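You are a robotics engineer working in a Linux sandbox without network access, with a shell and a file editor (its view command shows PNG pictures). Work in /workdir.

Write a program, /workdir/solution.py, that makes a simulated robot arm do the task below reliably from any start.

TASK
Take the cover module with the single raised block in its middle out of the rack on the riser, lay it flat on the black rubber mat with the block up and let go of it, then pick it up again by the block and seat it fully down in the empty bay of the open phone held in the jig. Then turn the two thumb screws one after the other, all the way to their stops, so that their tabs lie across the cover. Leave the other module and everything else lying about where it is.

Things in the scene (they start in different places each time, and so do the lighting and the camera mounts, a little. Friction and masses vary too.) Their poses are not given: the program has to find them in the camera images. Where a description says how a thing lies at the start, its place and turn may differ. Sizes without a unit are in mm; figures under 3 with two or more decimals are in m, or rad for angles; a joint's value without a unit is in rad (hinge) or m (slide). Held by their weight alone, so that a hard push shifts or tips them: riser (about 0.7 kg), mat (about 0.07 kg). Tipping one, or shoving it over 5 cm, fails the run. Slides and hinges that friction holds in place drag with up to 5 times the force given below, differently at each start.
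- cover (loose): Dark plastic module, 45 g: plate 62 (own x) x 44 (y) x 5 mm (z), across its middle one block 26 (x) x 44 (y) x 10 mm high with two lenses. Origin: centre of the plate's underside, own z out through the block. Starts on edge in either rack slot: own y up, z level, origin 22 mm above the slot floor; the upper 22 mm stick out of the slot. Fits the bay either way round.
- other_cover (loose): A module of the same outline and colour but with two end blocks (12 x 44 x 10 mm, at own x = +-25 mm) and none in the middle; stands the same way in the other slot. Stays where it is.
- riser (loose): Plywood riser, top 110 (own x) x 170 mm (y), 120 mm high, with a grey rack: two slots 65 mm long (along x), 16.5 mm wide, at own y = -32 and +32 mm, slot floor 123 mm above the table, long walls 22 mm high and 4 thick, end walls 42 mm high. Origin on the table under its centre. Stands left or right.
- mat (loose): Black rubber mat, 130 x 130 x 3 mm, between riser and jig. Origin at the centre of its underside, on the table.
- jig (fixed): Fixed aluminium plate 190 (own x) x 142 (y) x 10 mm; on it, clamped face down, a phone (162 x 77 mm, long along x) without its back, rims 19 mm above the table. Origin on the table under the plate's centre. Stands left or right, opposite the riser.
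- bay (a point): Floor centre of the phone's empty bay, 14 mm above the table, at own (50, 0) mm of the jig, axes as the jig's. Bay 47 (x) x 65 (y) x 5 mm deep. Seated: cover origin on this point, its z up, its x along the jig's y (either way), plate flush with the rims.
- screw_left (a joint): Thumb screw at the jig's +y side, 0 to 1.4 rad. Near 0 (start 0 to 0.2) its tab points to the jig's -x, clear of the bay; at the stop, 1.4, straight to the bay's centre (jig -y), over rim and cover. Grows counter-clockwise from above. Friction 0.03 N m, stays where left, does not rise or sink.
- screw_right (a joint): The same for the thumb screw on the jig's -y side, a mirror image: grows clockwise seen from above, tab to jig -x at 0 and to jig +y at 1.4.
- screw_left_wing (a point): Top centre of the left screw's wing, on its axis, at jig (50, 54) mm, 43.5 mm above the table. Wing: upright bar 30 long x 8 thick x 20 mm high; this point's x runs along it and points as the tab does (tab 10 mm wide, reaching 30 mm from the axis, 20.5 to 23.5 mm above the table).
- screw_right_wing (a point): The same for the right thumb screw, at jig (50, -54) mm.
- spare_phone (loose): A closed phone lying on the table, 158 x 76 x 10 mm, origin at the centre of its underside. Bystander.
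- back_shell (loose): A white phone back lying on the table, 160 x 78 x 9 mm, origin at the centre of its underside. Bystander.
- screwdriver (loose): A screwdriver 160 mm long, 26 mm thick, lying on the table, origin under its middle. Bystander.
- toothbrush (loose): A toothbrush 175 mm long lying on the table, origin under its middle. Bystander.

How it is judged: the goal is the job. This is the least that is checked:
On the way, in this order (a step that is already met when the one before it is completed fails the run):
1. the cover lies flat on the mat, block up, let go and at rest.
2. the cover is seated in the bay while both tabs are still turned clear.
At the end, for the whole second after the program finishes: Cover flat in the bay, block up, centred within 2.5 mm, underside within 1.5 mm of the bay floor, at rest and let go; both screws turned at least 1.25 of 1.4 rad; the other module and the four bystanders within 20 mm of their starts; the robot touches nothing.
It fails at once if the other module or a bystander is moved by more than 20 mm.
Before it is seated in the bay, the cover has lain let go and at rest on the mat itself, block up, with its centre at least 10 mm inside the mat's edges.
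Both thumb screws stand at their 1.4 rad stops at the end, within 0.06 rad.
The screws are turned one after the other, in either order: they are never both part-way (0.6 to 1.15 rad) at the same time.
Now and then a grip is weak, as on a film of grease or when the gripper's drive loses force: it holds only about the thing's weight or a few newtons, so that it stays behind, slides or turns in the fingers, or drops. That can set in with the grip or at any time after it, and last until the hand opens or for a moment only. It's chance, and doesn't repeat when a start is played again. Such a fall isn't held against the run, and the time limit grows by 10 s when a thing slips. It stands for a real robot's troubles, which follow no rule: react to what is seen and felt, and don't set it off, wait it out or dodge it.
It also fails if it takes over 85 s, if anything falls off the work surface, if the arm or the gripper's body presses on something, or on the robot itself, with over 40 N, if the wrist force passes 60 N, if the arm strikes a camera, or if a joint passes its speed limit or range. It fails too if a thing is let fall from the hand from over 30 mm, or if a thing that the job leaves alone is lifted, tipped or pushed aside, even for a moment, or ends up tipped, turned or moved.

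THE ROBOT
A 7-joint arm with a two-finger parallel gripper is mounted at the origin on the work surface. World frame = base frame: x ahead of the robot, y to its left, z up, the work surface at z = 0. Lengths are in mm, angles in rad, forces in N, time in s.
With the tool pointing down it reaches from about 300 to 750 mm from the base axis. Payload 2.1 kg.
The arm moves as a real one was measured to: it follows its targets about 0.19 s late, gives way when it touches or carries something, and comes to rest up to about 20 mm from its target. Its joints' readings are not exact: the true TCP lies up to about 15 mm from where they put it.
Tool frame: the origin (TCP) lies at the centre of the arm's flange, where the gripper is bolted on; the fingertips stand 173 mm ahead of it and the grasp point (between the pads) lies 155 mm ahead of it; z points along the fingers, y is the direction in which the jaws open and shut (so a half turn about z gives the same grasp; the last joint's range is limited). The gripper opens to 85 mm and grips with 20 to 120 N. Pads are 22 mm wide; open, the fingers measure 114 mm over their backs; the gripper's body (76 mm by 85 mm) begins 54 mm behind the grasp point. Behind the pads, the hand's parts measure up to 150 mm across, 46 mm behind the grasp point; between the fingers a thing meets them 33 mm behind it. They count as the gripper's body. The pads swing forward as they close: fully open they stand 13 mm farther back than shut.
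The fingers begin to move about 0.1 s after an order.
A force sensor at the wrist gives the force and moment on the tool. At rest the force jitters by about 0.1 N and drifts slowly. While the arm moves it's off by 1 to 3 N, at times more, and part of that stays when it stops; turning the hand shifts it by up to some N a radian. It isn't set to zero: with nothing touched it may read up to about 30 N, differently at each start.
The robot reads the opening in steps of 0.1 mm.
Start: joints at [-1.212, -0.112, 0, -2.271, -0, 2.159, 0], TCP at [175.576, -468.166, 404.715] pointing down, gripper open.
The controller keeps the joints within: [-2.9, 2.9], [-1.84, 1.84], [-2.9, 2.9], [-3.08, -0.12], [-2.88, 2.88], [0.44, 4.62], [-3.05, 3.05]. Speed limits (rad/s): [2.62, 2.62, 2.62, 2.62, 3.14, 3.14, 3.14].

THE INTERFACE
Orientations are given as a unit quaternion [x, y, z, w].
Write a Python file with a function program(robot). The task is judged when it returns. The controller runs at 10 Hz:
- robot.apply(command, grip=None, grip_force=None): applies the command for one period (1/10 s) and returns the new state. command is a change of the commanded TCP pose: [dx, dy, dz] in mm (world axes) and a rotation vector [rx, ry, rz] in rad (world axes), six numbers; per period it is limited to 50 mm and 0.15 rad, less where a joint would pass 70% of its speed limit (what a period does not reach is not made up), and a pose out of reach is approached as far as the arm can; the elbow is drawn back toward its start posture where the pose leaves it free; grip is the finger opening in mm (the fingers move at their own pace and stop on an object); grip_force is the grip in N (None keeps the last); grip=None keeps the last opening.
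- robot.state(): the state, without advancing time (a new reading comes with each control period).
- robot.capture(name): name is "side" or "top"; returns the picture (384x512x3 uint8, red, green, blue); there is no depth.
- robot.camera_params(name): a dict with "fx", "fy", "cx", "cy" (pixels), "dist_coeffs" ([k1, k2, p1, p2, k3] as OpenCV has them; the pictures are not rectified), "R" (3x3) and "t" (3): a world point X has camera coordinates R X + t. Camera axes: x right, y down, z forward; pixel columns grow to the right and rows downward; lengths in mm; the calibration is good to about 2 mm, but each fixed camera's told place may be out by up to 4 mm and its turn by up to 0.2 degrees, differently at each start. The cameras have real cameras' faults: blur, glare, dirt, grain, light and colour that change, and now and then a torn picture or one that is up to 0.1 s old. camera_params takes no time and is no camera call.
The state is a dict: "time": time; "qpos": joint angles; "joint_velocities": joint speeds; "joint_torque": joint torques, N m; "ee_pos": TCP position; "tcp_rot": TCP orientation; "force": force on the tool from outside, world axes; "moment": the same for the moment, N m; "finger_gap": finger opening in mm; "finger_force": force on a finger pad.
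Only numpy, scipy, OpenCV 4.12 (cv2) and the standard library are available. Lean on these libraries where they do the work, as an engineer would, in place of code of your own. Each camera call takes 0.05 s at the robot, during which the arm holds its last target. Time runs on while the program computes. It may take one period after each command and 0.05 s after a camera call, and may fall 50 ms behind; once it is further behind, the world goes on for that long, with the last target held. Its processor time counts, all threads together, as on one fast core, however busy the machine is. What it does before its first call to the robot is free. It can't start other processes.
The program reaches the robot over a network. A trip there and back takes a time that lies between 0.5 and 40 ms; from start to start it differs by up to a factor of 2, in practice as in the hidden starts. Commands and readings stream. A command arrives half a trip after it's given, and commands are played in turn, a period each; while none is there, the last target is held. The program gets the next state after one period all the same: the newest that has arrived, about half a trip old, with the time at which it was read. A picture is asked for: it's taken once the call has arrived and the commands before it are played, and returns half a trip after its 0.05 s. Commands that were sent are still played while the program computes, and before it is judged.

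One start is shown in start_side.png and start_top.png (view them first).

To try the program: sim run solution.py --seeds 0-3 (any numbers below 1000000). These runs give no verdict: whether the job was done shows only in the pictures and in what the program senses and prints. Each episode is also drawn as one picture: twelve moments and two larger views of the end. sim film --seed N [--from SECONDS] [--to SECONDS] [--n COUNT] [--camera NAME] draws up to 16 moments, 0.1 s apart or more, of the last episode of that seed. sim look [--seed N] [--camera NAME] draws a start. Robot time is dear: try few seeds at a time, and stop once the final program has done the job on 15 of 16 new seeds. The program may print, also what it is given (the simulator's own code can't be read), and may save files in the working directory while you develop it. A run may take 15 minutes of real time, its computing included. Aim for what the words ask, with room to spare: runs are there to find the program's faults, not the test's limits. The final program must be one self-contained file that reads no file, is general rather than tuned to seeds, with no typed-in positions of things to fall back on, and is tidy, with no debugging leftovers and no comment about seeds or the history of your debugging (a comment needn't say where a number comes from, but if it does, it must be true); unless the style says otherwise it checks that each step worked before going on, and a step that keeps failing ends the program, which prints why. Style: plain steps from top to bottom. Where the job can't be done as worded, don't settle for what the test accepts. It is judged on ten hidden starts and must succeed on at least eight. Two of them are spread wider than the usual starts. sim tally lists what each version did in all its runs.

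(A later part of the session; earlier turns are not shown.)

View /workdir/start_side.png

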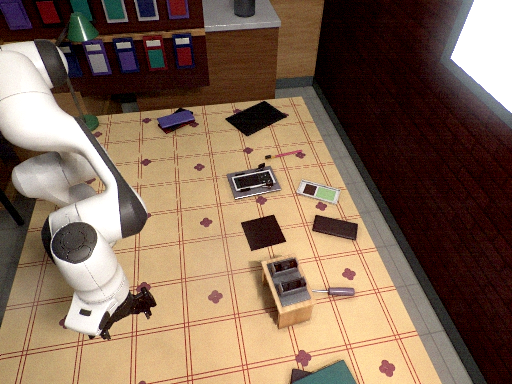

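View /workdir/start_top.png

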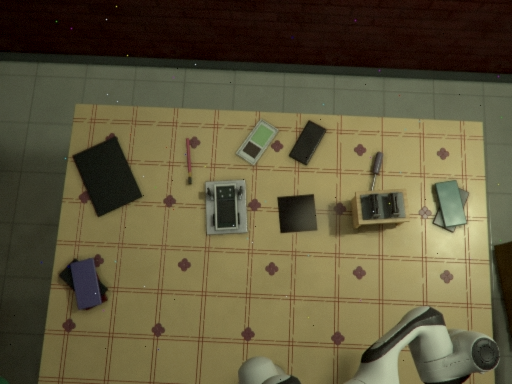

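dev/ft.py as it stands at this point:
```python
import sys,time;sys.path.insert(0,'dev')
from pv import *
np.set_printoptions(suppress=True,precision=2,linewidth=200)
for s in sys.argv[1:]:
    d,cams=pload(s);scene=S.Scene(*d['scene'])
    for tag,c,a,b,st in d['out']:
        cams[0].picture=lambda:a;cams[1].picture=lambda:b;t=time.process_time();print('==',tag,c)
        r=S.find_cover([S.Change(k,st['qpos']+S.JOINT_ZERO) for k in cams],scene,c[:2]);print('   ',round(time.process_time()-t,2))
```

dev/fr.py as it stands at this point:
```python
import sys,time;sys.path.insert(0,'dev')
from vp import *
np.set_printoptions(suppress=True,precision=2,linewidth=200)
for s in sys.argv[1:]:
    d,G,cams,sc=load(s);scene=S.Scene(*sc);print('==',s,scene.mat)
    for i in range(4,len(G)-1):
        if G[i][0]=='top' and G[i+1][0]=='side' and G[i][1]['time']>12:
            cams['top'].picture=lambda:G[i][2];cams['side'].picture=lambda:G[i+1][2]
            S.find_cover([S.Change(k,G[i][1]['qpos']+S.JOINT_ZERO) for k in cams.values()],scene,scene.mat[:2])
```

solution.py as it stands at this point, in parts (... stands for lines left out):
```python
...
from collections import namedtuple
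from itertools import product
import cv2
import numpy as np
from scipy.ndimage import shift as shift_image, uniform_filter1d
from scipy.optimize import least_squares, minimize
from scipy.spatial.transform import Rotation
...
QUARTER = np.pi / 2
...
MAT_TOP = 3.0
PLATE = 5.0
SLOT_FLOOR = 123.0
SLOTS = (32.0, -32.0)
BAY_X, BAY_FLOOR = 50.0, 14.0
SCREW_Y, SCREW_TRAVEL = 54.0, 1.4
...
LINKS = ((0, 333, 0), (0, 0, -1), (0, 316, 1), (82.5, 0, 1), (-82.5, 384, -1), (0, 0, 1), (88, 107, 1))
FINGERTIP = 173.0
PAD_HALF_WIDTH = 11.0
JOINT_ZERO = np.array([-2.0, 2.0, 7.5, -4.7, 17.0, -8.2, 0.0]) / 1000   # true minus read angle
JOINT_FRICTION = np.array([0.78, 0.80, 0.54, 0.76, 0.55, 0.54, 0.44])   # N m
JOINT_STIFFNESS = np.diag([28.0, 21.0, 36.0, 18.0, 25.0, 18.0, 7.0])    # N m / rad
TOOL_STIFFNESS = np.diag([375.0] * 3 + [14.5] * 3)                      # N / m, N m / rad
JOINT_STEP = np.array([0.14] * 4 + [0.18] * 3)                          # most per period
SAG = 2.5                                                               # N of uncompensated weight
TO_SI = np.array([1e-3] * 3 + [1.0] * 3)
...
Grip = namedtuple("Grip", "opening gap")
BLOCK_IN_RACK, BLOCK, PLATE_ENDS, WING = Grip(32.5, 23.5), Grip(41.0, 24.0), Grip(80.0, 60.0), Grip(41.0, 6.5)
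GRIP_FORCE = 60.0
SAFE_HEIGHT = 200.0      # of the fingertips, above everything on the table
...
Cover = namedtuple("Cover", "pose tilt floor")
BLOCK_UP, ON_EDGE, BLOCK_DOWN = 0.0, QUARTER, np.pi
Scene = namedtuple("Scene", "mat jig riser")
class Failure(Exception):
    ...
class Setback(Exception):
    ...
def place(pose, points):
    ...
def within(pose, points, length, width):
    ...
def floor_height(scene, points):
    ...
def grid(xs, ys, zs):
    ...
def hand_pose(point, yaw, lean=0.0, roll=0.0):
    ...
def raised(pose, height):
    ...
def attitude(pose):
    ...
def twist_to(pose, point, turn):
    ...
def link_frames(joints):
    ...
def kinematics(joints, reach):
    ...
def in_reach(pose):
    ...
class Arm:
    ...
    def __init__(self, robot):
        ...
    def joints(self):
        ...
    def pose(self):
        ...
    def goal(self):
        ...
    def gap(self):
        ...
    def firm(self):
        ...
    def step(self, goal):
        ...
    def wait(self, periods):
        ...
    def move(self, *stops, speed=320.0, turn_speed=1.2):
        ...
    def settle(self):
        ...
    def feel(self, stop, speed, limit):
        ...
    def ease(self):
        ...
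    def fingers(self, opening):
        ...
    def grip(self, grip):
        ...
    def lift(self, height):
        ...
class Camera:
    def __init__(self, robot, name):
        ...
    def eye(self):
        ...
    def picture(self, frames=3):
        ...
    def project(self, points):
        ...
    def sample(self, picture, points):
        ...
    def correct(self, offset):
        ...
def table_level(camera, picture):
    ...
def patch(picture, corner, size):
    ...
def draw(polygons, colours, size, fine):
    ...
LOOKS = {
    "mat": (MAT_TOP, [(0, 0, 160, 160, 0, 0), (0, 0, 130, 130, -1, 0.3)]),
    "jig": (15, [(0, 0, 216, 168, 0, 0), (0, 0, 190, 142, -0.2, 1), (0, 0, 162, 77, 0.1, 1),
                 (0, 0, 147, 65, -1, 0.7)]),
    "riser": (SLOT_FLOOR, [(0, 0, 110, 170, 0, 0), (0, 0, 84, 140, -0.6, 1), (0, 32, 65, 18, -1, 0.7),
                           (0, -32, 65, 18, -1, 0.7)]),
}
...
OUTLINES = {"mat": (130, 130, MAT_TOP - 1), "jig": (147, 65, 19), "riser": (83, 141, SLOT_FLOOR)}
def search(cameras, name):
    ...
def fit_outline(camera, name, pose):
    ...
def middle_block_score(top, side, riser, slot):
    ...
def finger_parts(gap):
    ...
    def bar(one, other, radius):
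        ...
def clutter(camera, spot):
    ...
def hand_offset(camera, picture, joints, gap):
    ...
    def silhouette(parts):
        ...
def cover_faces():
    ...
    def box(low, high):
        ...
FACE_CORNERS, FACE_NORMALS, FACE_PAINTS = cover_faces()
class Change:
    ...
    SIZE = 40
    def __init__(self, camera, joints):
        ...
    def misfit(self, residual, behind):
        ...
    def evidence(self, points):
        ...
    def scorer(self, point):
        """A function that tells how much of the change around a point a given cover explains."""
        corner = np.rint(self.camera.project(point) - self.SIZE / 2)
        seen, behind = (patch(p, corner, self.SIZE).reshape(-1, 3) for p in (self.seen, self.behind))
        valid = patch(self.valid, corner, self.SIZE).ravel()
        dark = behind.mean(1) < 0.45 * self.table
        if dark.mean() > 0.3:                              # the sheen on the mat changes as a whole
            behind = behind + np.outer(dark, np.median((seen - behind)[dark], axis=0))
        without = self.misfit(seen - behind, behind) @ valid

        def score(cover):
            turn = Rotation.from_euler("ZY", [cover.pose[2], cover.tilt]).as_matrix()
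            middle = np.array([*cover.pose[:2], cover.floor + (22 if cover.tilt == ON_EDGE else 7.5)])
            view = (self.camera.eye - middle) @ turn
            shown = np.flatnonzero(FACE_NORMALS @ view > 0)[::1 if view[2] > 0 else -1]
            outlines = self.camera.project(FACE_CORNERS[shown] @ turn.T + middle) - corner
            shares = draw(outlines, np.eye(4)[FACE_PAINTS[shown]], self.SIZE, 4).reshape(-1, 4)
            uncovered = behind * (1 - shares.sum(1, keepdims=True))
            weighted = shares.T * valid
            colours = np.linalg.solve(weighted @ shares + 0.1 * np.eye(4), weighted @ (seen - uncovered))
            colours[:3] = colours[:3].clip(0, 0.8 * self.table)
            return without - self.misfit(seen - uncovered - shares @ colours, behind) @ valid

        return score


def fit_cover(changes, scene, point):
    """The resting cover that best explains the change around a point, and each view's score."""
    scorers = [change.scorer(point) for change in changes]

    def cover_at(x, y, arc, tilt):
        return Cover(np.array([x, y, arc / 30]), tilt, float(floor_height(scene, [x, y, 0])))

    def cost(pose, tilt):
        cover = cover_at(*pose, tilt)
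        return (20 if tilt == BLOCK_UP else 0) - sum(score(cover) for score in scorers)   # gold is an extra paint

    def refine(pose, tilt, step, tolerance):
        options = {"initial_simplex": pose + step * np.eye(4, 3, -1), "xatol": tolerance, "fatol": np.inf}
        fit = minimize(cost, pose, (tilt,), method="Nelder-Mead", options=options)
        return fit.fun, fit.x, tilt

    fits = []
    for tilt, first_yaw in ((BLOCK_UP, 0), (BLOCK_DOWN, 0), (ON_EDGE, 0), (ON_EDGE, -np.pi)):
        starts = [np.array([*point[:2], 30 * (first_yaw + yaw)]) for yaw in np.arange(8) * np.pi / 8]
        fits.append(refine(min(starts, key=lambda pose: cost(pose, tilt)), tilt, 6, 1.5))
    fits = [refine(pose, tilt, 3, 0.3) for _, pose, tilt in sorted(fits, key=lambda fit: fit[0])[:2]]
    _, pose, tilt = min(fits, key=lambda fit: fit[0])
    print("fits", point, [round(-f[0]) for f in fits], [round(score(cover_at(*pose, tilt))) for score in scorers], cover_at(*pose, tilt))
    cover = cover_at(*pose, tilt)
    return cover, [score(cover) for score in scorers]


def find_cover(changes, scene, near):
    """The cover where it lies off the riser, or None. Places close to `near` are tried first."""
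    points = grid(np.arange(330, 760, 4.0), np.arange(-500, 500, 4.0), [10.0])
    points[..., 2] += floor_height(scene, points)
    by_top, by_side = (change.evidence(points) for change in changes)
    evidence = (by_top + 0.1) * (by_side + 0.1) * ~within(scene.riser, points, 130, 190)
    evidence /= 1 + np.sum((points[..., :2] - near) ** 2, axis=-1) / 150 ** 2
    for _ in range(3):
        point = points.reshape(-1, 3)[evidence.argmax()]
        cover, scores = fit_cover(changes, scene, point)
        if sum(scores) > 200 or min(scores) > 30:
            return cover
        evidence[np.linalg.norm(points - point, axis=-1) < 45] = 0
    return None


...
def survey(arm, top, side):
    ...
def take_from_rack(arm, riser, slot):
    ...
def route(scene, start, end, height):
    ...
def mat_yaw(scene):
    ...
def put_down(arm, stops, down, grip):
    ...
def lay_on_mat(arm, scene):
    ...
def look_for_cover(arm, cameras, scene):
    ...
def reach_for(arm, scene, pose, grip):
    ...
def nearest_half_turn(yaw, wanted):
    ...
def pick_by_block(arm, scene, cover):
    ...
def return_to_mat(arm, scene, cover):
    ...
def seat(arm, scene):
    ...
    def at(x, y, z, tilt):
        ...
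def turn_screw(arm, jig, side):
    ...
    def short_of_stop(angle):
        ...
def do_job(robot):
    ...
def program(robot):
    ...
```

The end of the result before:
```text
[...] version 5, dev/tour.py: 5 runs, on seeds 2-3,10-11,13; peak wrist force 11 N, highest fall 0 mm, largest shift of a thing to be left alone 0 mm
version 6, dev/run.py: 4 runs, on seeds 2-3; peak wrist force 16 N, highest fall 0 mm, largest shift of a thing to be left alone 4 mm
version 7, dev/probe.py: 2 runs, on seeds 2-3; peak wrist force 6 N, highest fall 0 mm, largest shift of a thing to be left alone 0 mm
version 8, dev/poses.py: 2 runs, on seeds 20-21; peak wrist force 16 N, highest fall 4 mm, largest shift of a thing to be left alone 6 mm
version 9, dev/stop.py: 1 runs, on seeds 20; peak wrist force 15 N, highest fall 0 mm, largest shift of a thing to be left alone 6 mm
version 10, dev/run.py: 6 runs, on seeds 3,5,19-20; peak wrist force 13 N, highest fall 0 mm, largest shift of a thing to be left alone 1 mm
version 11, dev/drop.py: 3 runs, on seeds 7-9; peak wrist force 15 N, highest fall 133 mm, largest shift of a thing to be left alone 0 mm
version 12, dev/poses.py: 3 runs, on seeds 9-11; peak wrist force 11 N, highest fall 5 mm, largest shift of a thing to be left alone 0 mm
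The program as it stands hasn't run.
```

```bash
cd /workdir && cat dev/pv.py dev/vp.py; OMP_NUM_THREADS=1 python3 dev/ft.py 9 10 11 21 20 2>&1 | cut -c1-200
```

```bash
cd /workdir && OMP_NUM_THREADS=1 python3 dev/fr.py 3 5 19 20 7 8 2>&1 | cut -c1-200
```

```text
import sys;sys.path.insert(0,'dev')
from vp import *
def pload(s):
    d=pickle.load(open(f'data/p{s}.pkl','rb'));cams=[]
    for n,f,sh in zip(('top','side'),d['first'],d['shift']):
        c=S.Camera(NS(camera_params=lambda n:d['cam'][n],capture=lambda n:f,state=lambda:{'qpos':np.array([-1.212,-.11,0,-2.271,0,2.159,0])}),n);c.shift=sh;cams.append(c)
    return d,cams
if __name__=='__main__':
  rows=[]
  for s in sys.argv[1:]:
    d,cams=pload(s)
    for k in(0,1):
        r=[crop(cams[k],o[2+k],[*o[1][:2],10],28,6) for o in d['out']];r+=[r[0]*0]*(5-len(r));rows.append(np.hstack(r))
  cv2.imwrite('/tmp/m.png',np.vstack(rows))
import sys,pickle;sys.path.insert(0,'.')
import solution as S,numpy as np,cv2
from types import SimpleNamespace as NS
def load(seed):
    d=pickle.load(open(f'data/r{seed}.pkl','rb'));G=[]
    for n,st,im in d['pics']:
        if G and G[-1][0]==n and st['time']-G[-1][1]['time']<.12:G[-1][2].append(im);G[-1][1]=st
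        else:G.append([n,st,[im]])
    G=[(n,st,np.median(i,0).astype(np.float32)) for n,st,i in G];cams={}
    for n in('top','side'):
        f=[g[2] for g in G if g[0]==n][0];c=S.Camera(NS(camera_params=lambda n:d['cam'][n],capture=lambda n:f,state=lambda:{'qpos':np.array([-1.212,-.11,0,-2.271,0,2.159,0])}),n);c.shift=d['shift'][n];cams[n]=c
    return d,G,cams,[c[3] for c in d['calls'] if c[1]=='survey'][0]
def crop(cam,im,P,r=30,z=6):
    c=cv2.getRectSubPix(im,(2*r,2*r),tuple(cam.project(np.array(P,float)).round()+.5));c=(c/np.percentile(c,98)).clip(0,1)**.55*255
    return cv2.resize(c,None,fx=z,fy=z,interpolation=cv2.INTER_CUBIC).clip(0,255).astype(np.uint8)[...,::-1].copy()
if __name__=='__main__':
  rows=[]
  for s in sys.argv[1:]:
    d,G,cams,(mat,jig,riser)=load(s)
    r=[crop(cams[n],im,[*mat[:2],5] if i<4 else S.place(jig,[40,0,20]),z=5) for i,(n,st,im) in enumerate(G[-6:])];rows.append(np.hstack(r))
  cv2.imwrite('/tmp/m.png',np.vstack(rows))
== edge mat [531.3  -22.68   1.57   1.57   3.  ]
fits [534. -24.  13.] [272, 199] [69, 203] Cover(pose=array([529.33, -19.98,   1.59]), tilt=1.5707963267948966, floor=3.0)
    0.52
== edge mat [512.08 -10.6   -1.3    1.57   3.  ]
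fits [518.  -8.  13.] [192, 119] [79, 114] Cover(pose=array([512.08, -10.78,  -1.28]), tilt=1.5707963267948966, floor=3.0)
    0.5
== down mat [531.3    3.42   1.57   3.14   3.  ]
fits [526.   0.  13.] [578, 488] [239, 339] Cover(pose=array([530.01,   1.41,   1.57]), tilt=3.141592653589793, floor=3.0)
    0.42
== rolled [531.3  -17.28   0.     0.     3.  ]
fits [522.   0.  13.] [446, 293] [271, 196] Cover(pose=array([526.33,   2.5 ,   1.83]), tilt=0.0, floor=3.0)
    0.42
== edge mat [546.08   2.09  -1.57   1.57   3.  ]
fits [546.  -8.  13.] [77, 83] [66, 17] Cover(pose=array([549.45, -13.14,   1.61]), tilt=3.141592653589793, floor=3.0)
fits [514. -40.  13.] [56, 56] [-6, 62] Cover(pose=array([518.08, -52.96,   1.65]), tilt=1.5707963267948966, floor=3.0)
fits [578.  24.  13.] [55, 35] [45, 10] Cover(pose=array([545.79,   5.81,   1.97]), tilt=1.5707963267948966, floor=3.0)
    1.52
== edge mat [546.64 -18.74   0.87   1.57   3.  ]
fits [546. -20.  13.] [160, 117] [136, 24] Cover(pose=array([543.41, -20.71,   0.86]), tilt=1.5707963267948966, floor=3.0)
fits [502. -32.  13.] [145, 143] [-4, 150] Cover(pose=array([502.55, -49.71,  -2.21]), tilt=1.5707963267948966, floor=3.0)
fits [ 502. -240.   20.] [16, 8] [-21, 37] Cover(pose=array([ 499.63, -249.33,    2.97]), tilt=1.5707963267948966, floor=10.0)
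    1.97
== down mat [546.08 -24.01  -1.57   3.14   3.  ]
fits [546. -24.  13.] [752, 698] [539, 213] Cover(pose=array([543.61, -22.36,   1.58]), tilt=3.141592653589793, floor=3.0)
    0.7
== rolled [546.08  -3.31   0.     0.     3.  ]
fits [542. -24.  13.] [490, 272] [377, 133] Cover(pose=array([539.71, -21.25,   1.3 ]), tilt=0.0, floor=3.0)
    0.63
== edge mat [624.05  46.87  -1.57   1.57   3.  ]
fits [630.  48.  13.] [174, 109] [70, 104] Cover(pose=array([624.65,  48.39,  -1.56]), tilt=1.5707963267948966, floor=3.0)
    0.72
== edge mat [624.82  47.8    1.47   1.57   3.  ]
fits [622.  40.  13.] [245, 175] [60, 185] Cover(pose=array([624.32,  47.26,   1.45]), tilt=1.5707963267948966, floor=3.0)
    0.76
== down mat [624.05  20.77  -1.57   3.14   3.  ]
fits [610.   8.  13.] [342, 284] [24, 318] Cover(pose=array([622.06,  17.91,   1.59]), tilt=3.141592653589793, floor=3.0)
    0.74
== rolled [624.05  41.47   0.     0.     3.  ]
fits [626.  20.  13.] [267, 146] [157, 130] Cover(pose=array([620.08,  22.84,   1.35]), tilt=0.0, floor=3.0)
    0.49
== edge table [457.86 -17.01  -1.57   1.57   0.  ]
fits [458. -12.  10.] [716, 662] [134, 582] Cover(pose=array([459.96, -17.92,  -1.49]), tilt=1.5707963267948966, floor=0.0)
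    0.38
== edge mat [602.78  26.94  -1.52   1.57   3.  ]
fits [606.  32.  13.] [311, 193] [145, 167] Cover(pose=array([604.14,  28.7 ,  -1.53]), tilt=1.5707963267948966, floor=3.0)
    0.48
== down mat [582.86 -13.61  -1.57   3.14   3.  ]
fits [586. -12.  13.] [1111, 994] [684, 427] Cover(pose=array([583.94, -11.15,   1.62]), tilt=3.141592653589793, floor=3.0)
    0.46
== down table [457.86 -22.91   0.47   3.14   0.  ]
fits [454. -28.  10.] [1220, 1175] [565, 655] Cover(pose=array([456.62, -27.61,   0.51]), tilt=3.141592653589793, floor=0.0)
    0.37
== edge mat? [582.86   7.09   1.57   1.57   3.  ]
fits [586. -24.  13.] [776, 518] [499, 297] Cover(pose=array([584.15, -24.84,   1.57]), tilt=0.0, floor=3.0)
    0.57
== edge table [433.34 -68.75   1.57   1.57   0.  ]
fits [518. -84.  13.] [122, 93] [114, 8] Cover(pose=array([ 517.99, -116.11,   -0.1 ]), tilt=3.141592653589793, floor=3.0)
fits [ 506. -128.   13.] [108, 82] [102, 6] Cover(pose=array([ 517.9 , -121.48,   -0.09]), tilt=3.141592653589793, floor=3.0)
fits [530. -40.  13.] [87, 68] [80, 7] Cover(pose=array([523.18, -75.12,   3.23]), tilt=3.141592653589793, floor=3.0)
    1.41
== edge mat [557.76 -89.66   0.91   1.57   3.  ]
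fits [ 518. -104.   13.] [75, 53] [67, 8] Cover(pose=array([ 519.5 , -120.23,   -0.19]), tilt=3.141592653589793, floor=3.0)
fits [530. -60.  13.] [46, 29] [42, 4] Cover(pose=array([ 534.63, -103.5 ,    1.86]), tilt=3.141592653589793, floor=3.0)
fits [562. -92.  13.] [76, 55] [69, 7] Cover(pose=array([ 527.87, -124.6 ,    1.62]), tilt=3.141592653589793, floor=3.0)
    1.7
== down mat [558.34 -72.15   1.57   3.14   3.  ]
fits [ 514. -112.   13.] [77, 55] [65, 12] Cover(pose=array([ 518.47, -116.54,   -0.07]), tilt=3.141592653589793, floor=3.0)
fits [526. -68.  13.] [72, 52] [60, 12] Cover(pose=array([ 519.83, -104.1 ,   -0.07]), tilt=3.141592653589793, floor=3.0)
fits [ 558. -100.   13.] [87, 65] [73, 14] Cover(pose=array([ 517.79, -116.2 ,    3.11]), tilt=3.141592653589793, floor=3.0)
    1.43
== down table [433.34 -62.85   0.69   3.14   0.  ]
fits [ 514. -100.   13.] [76, 52] [69, 7] Cover(pose=array([ 518.57, -121.05,   -0.15]), tilt=3.141592653589793, floor=3.0)
fits [526. -56.  13.] [49, 35] [44, 6] Cover(pose=array([526.63, -93.53,   2.64]), tilt=3.141592653589793, floor=3.0)
fits [ 502. -144.   13.] [42, 37] [41, 1] Cover(pose=array([ 527.86, -126.76,    0.95]), tilt=3.141592653589793, floor=3.0)
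    1.89
== edge mat? [558.34 -92.85  -1.57   1.57   3.  ]
fits [518. -96.  13.] [172, 150] [162, 11] Cover(pose=array([ 518.3 , -116.35,   -0.12]), tilt=3.141592653589793, floor=3.0)
fits [518. -48.  13.] [120, 99] [113, 7] Cover(pose=array([519.89, -83.71,  -0.08]), tilt=3.141592653589793, floor=3.0)
fits [ 506. -140.   13.] [114, 74] [106, 8] Cover(pose=array([ 517.86, -117.39,   -0.2 ]), tilt=3.141592653589793, floor=3.0)
    1.49
```

```text
== 3 [557.67 -22.94  -0.03]
fits [562. -20.  13.] [420, 283] [228, 212] Cover(pose=array([557.81, -21.79,   1.82]), tilt=0.0, floor=3.0)
== 5 [588.41 -30.93   0.18]
fits [586. -32.  13.] [793, 545] [356, 457] Cover(pose=array([588.38, -29.82,   1.26]), tilt=0.0, floor=3.0)
== 19 [555.87 -93.57  -0.04]
fits [558. -96.  13.] [415, 256] [339, 97] Cover(pose=array([557.02, -94.8 ,   1.67]), tilt=0.0, floor=3.0)
== 20 [558.3  -92.67  -0.08]
fits [554. -92.  13.] [466, 282] [412, 74] Cover(pose=array([557.22, -92.74,   1.67]), tilt=0.0, floor=3.0)
== 7 [546.79  50.07  -0.1 ]
fits [514. -96.  10.] [87, -117] [-86, 173] Cover(pose=array([ 497.26, -102.92,    1.4 ]), tilt=1.5707963267948966, floor=0.0)
fits [470. -84.  10.] [-61, -82] [-93, 32] Cover(pose=array([467.11, -94.13,  -2.85]), tilt=1.5707963267948966, floor=0.0)
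fits [502. -52.  10.] [0, -208] [0, 0] Cover(pose=array([ 550. , -204. ,    2.3]), tilt=3.141592653589793, floor=0.0)
fits [514. -96.  10.] [84, -119] [-88, 172] Cover(pose=array([ 499.06, -103.17,    1.4 ]), tilt=1.5707963267948966, floor=0.0)
fits [470. -84.  10.] [-64, -85] [-97, 33] Cover(pose=array([466.89, -94.61,  -2.89]), tilt=1.5707963267948966, floor=0.0)
fits [502. -52.  10.] [0, -213] [0, 0] Cover(pose=array([ 536.  , -200.  ,    3.04]), tilt=3.141592653589793, floor=0.0)
== 8 [483.3  -10.55  -0.13]
fits [446. -52.  13.] [42, 27] [46, -4] Cover(pose=array([482.46, -46.46,   1.27]), tilt=3.141592653589793, floor=3.0)
fits [494. -52.  13.] [37, 24] [39, -2] Cover(pose=array([493.35, -48.17,   1.44]), tilt=3.141592653589793, floor=3.0)
fits [378. 112.  10.] [532, 485] [65, 467] Cover(pose=array([370.93, 123.15,  -0.11]), tilt=3.141592653589793, floor=0.0)
fits [370. 112.  10.] [1003, 973] [529, 494] Cover(pose=array([370.91, 116.02,  -0.18]), tilt=0.0, floor=0.0)
fits [482. -12.  13.] [439, 263] [267, 193] Cover(pose=array([480.78, -10.8 ,  -0.18]), tilt=0.0, floor=3.0)
```

```bash
cd /workdir && cp solution.py dev/sol_v1.py && python3 - <<'F'
s=open('solution.py').read()
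old=s[s.index("    fits = []\n    for tilt, first_yaw"):s.index("def find_cover")]
new='''    def best_for_each_tilt(x, y, arcs):
        fits = []
        for tilt, extra in ((BLOCK_UP, 0), (BLOCK_DOWN, 0), (ON_EDGE, 0), (ON_EDGE, -np.pi)):
            starts = [np.array([x, y, arc + 30 * extra]) for arc in arcs]
            fits.append(refine(min(starts, key=lambda pose: cost(pose, tilt)), tilt, 6, 1.5))
        return fits

    fits = best_for_each_tilt(*point[:2], 30 * np.arange(8) * np.pi / 8)
    fits = [refine(pose, tilt, 3, 0.3) for _, pose, tilt in sorted(fits, key=lambda fit: fit[0])[:2]]
    _, pose, tilt = min(fits, key=lambda fit: fit[0])
    print("fits", point, [round(-f[0]) for f in fits], [round(score(cover_at(*pose, tilt))) for score in scorers], cover_at(*pose, tilt))
    cover = cover_at(*pose, tilt)
    return cover, [score(cover) for score in scorers]


'''
s=s.replace(old,new)
s=s.replace('''            colours[:3] = colours[:3].clip(0, 0.8 * self.table)
''','''            colours[:3] = colours[:3].clip(0, 0.8 * self.table)
            upward = 0 if cover.tilt == ON_EDGE else 2
            colours[upward] = np.maximum(colours[upward], darkest)
''')
s=s.replace('''        if dark.mean() > 0.3:                              # the sheen on the mat changes as a whole
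            behind = behind + np.outer(dark, np.median((seen - behind)[dark], axis=0))
''','''        darkest = 0
        if dark.mean() > 0.3:                              # the sheen on the mat changes as a whole
            behind = behind + np.outer(dark, np.median((seen - behind)[dark], axis=0))
            darkest = np.median(behind[dark], axis=0)      # the cover's top is lighter than the mat
''')
open('solution.py','w').write(s)
F
OMP_NUM_THREADS=1 python3 dev/ft.py 9 10 11 21 20 2>&1 | cut -c1-150 | sed 's/Cover(pose=array//'
```

```text
== edge mat [531.3  -22.68   1.57   1.57   3.  ]
fits [534. -24.  13.] [272, 193] [69, 203] ([529.33, -19.98,   1.59]), tilt=1.5707963267948966, floor=3.0)
    0.63
== edge mat [512.08 -10.6   -1.3    1.57   3.  ]
fits [518.  -8.  13.] [192, 119] [79, 114] ([512.08, -10.78,  -1.28]), tilt=1.5707963267948966, floor=3.0)
    0.7
== down mat [531.3    3.42   1.57   3.14   3.  ]
fits [526.   0.  13.] [578, 488] [239, 339] ([530.01,   1.41,   1.57]), tilt=3.141592653589793, floor=3.0)
    0.49
== rolled [531.3  -17.28   0.     0.     3.  ]
fits [522.   0.  13.] [446, 293] [271, 196] ([526.33,   2.5 ,   1.83]), tilt=0.0, floor=3.0)
    0.42
== edge mat [546.08   2.09  -1.57   1.57   3.  ]
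fits [546.  -8.  13.] [56, 60] [16, 44] ([522.54, -21.08,   3.09]), tilt=3.141592653589793, floor=3.0)
fits [514. -40.  13.] [63, 53] [15, 48] ([518.69, -29.95,   1.19]), tilt=3.141592653589793, floor=3.0)
fits [578.  24.  13.] [55, 35] [45, 10] ([545.79,   5.81,   1.97]), tilt=1.5707963267948966, floor=3.0)
    1.35
== edge mat [546.64 -18.74   0.87   1.57   3.  ]
fits [546. -20.  13.] [160, 140] [136, 24] ([543.41, -20.71,   0.86]), tilt=1.5707963267948966, floor=3.0)
fits [502. -32.  13.] [147, 144] [-3, 150] ([505.3 , -51.91,  -2.1 ]), tilt=1.5707963267948966, floor=3.0)
fits [ 502. -240.   20.] [16, 8] [-21, 37] ([ 499.63, -249.33,    2.97]), tilt=1.5707963267948966, floor=10.0)
    1.43
== down mat [546.08 -24.01  -1.57   3.14   3.  ]
fits [546. -24.  13.] [752, 698] [539, 213] ([543.61, -22.36,   1.58]), tilt=3.141592653589793, floor=3.0)
    0.37
== rolled [546.08  -3.31   0.     0.     3.  ]
fits [542. -24.  13.] [490, 272] [377, 133] ([539.71, -21.25,   1.3 ]), tilt=0.0, floor=3.0)
    0.49
== edge mat [624.05  46.87  -1.57   1.57   3.  ]
fits [630.  48.  13.] [176, 116] [71, 105] ([624.48,  48.15,  -1.57]), tilt=1.5707963267948966, floor=3.0)
    0.5
== edge mat [624.82  47.8    1.47   1.57   3.  ]
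fits [622.  40.  13.] [245, 175] [60, 185] ([624.32,  47.26,   1.45]), tilt=1.5707963267948966, floor=3.0)
    0.53
== down mat [624.05  20.77  -1.57   3.14   3.  ]
fits [610.   8.  13.] [342, 284] [24, 318] ([622.06,  17.91,   1.59]), tilt=3.141592653589793, floor=3.0)
    0.59
== rolled [624.05  41.47   0.     0.     3.  ]
fits [626.  20.  13.] [267, 146] [157, 130] ([620.08,  22.84,   1.35]), tilt=0.0, floor=3.0)
    0.48
== edge table [457.86 -17.01  -1.57   1.57   0.  ]
fits [458. -12.  10.] [716, 662] [134, 582] ([459.96, -17.92,  -1.49]), tilt=1.5707963267948966, floor=0.0)
    0.48
== edge mat [602.78  26.94  -1.52   1.57   3.  ]
fits [606.  32.  13.] [311, 193] [145, 167] ([604.14,  28.7 ,  -1.53]), tilt=1.5707963267948966, floor=3.0)
    0.43
== down mat [582.86 -13.61  -1.57   3.14   3.  ]
fits [586. -12.  13.] [1111, 994] [684, 427] ([583.94, -11.15,   1.62]), tilt=3.141592653589793, floor=3.0)
    0.43
== down table [457.86 -22.91   0.47   3.14   0.  ]
fits [454. -28.  10.] [1220, 1175] [565, 655] ([456.62, -27.61,   0.51]), tilt=3.141592653589793, floor=0.0)
    0.49
== edge mat? [582.86   7.09   1.57   1.57   3.  ]
fits [586. -24.  13.] [776, 518] [499, 297] ([584.15, -24.84,   1.57]), tilt=0.0, floor=3.0)
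    0.39
== edge table [433.34 -68.75   1.57   1.57   0.  ]
fits [518. -84.  13.] [122, 93] [114, 8] ([ 517.99, -116.11,   -0.1 ]), tilt=3.141592653589793, floor=3.0)
fits [ 506. -128.   13.] [108, 82] [102, 6] ([ 517.9 , -121.48,   -0.09]), tilt=3.141592653589793, floor=3.0)
fits [530. -40.  13.] [87, 68] [80, 7] ([523.09, -77.02,   3.23]), tilt=3.141592653589793, floor=3.0)
    1.72
== edge mat [557.76 -89.66   0.91   1.57   3.  ]
fits [ 518. -104.   13.] [85, 63] [77, 8] ([ 517.71, -117.1 ,   -0.04]), tilt=3.141592653589793, floor=3.0)
fits [530. -60.  13.] [48, 29] [42, 6] ([ 529.3 , -105.33,    2.32]), tilt=3.141592653589793, floor=3.0)
fits [562. -92.  13.] [55, 34] [47, 8] ([ 516.43, -127.87,   -0.63]), tilt=1.5707963267948966, floor=3.0)
    1.93
== down mat [558.34 -72.15   1.57   3.14   3.  ]
fits [ 514. -112.   13.] [76, 55] [64, 12] ([ 518.51, -116.61,   -0.07]), tilt=3.141592653589793, floor=3.0)
fits [526. -68.  13.] [72, 52] [60, 12] ([ 519.83, -104.1 ,   -0.07]), tilt=3.141592653589793, floor=3.0)
fits [ 558. -100.   13.] [81, 64] [71, 9] ([ 525.96, -122.8 ,    1.59]), tilt=3.141592653589793, floor=3.0)
    2.09
== down table [433.34 -62.85   0.69   3.14   0.  ]
fits [ 514. -100.   13.] [76, 56] [70, 6] ([ 520.41, -120.12,   -0.26]), tilt=3.141592653589793, floor=3.0)
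fits [526. -56.  13.] [49, 35] [44, 6] ([526.63, -93.53,   2.64]), tilt=3.141592653589793, floor=3.0)
fits [ 502. -144.   13.] [40, 37] [36, 4] ([ 525.67, -118.02,    0.6 ]), tilt=3.141592653589793, floor=3.0)
    1.74
== edge mat? [558.34 -92.85  -1.57   1.57   3.  ]
fits [518. -96.  13.] [172, 150] [162, 11] ([ 518.3 , -116.35,   -0.12]), tilt=3.141592653589793, floor=3.0)
fits [518. -48.  13.] [120, 99] [113, 7] ([519.89, -83.71,  -0.08]), tilt=3.141592653589793, floor=3.0)
fits [ 506. -140.   13.] [114, 75] [106, 8] ([ 517.86, -117.39,   -0.2 ]), tilt=3.141592653589793, floor=3.0)
    1.92
```

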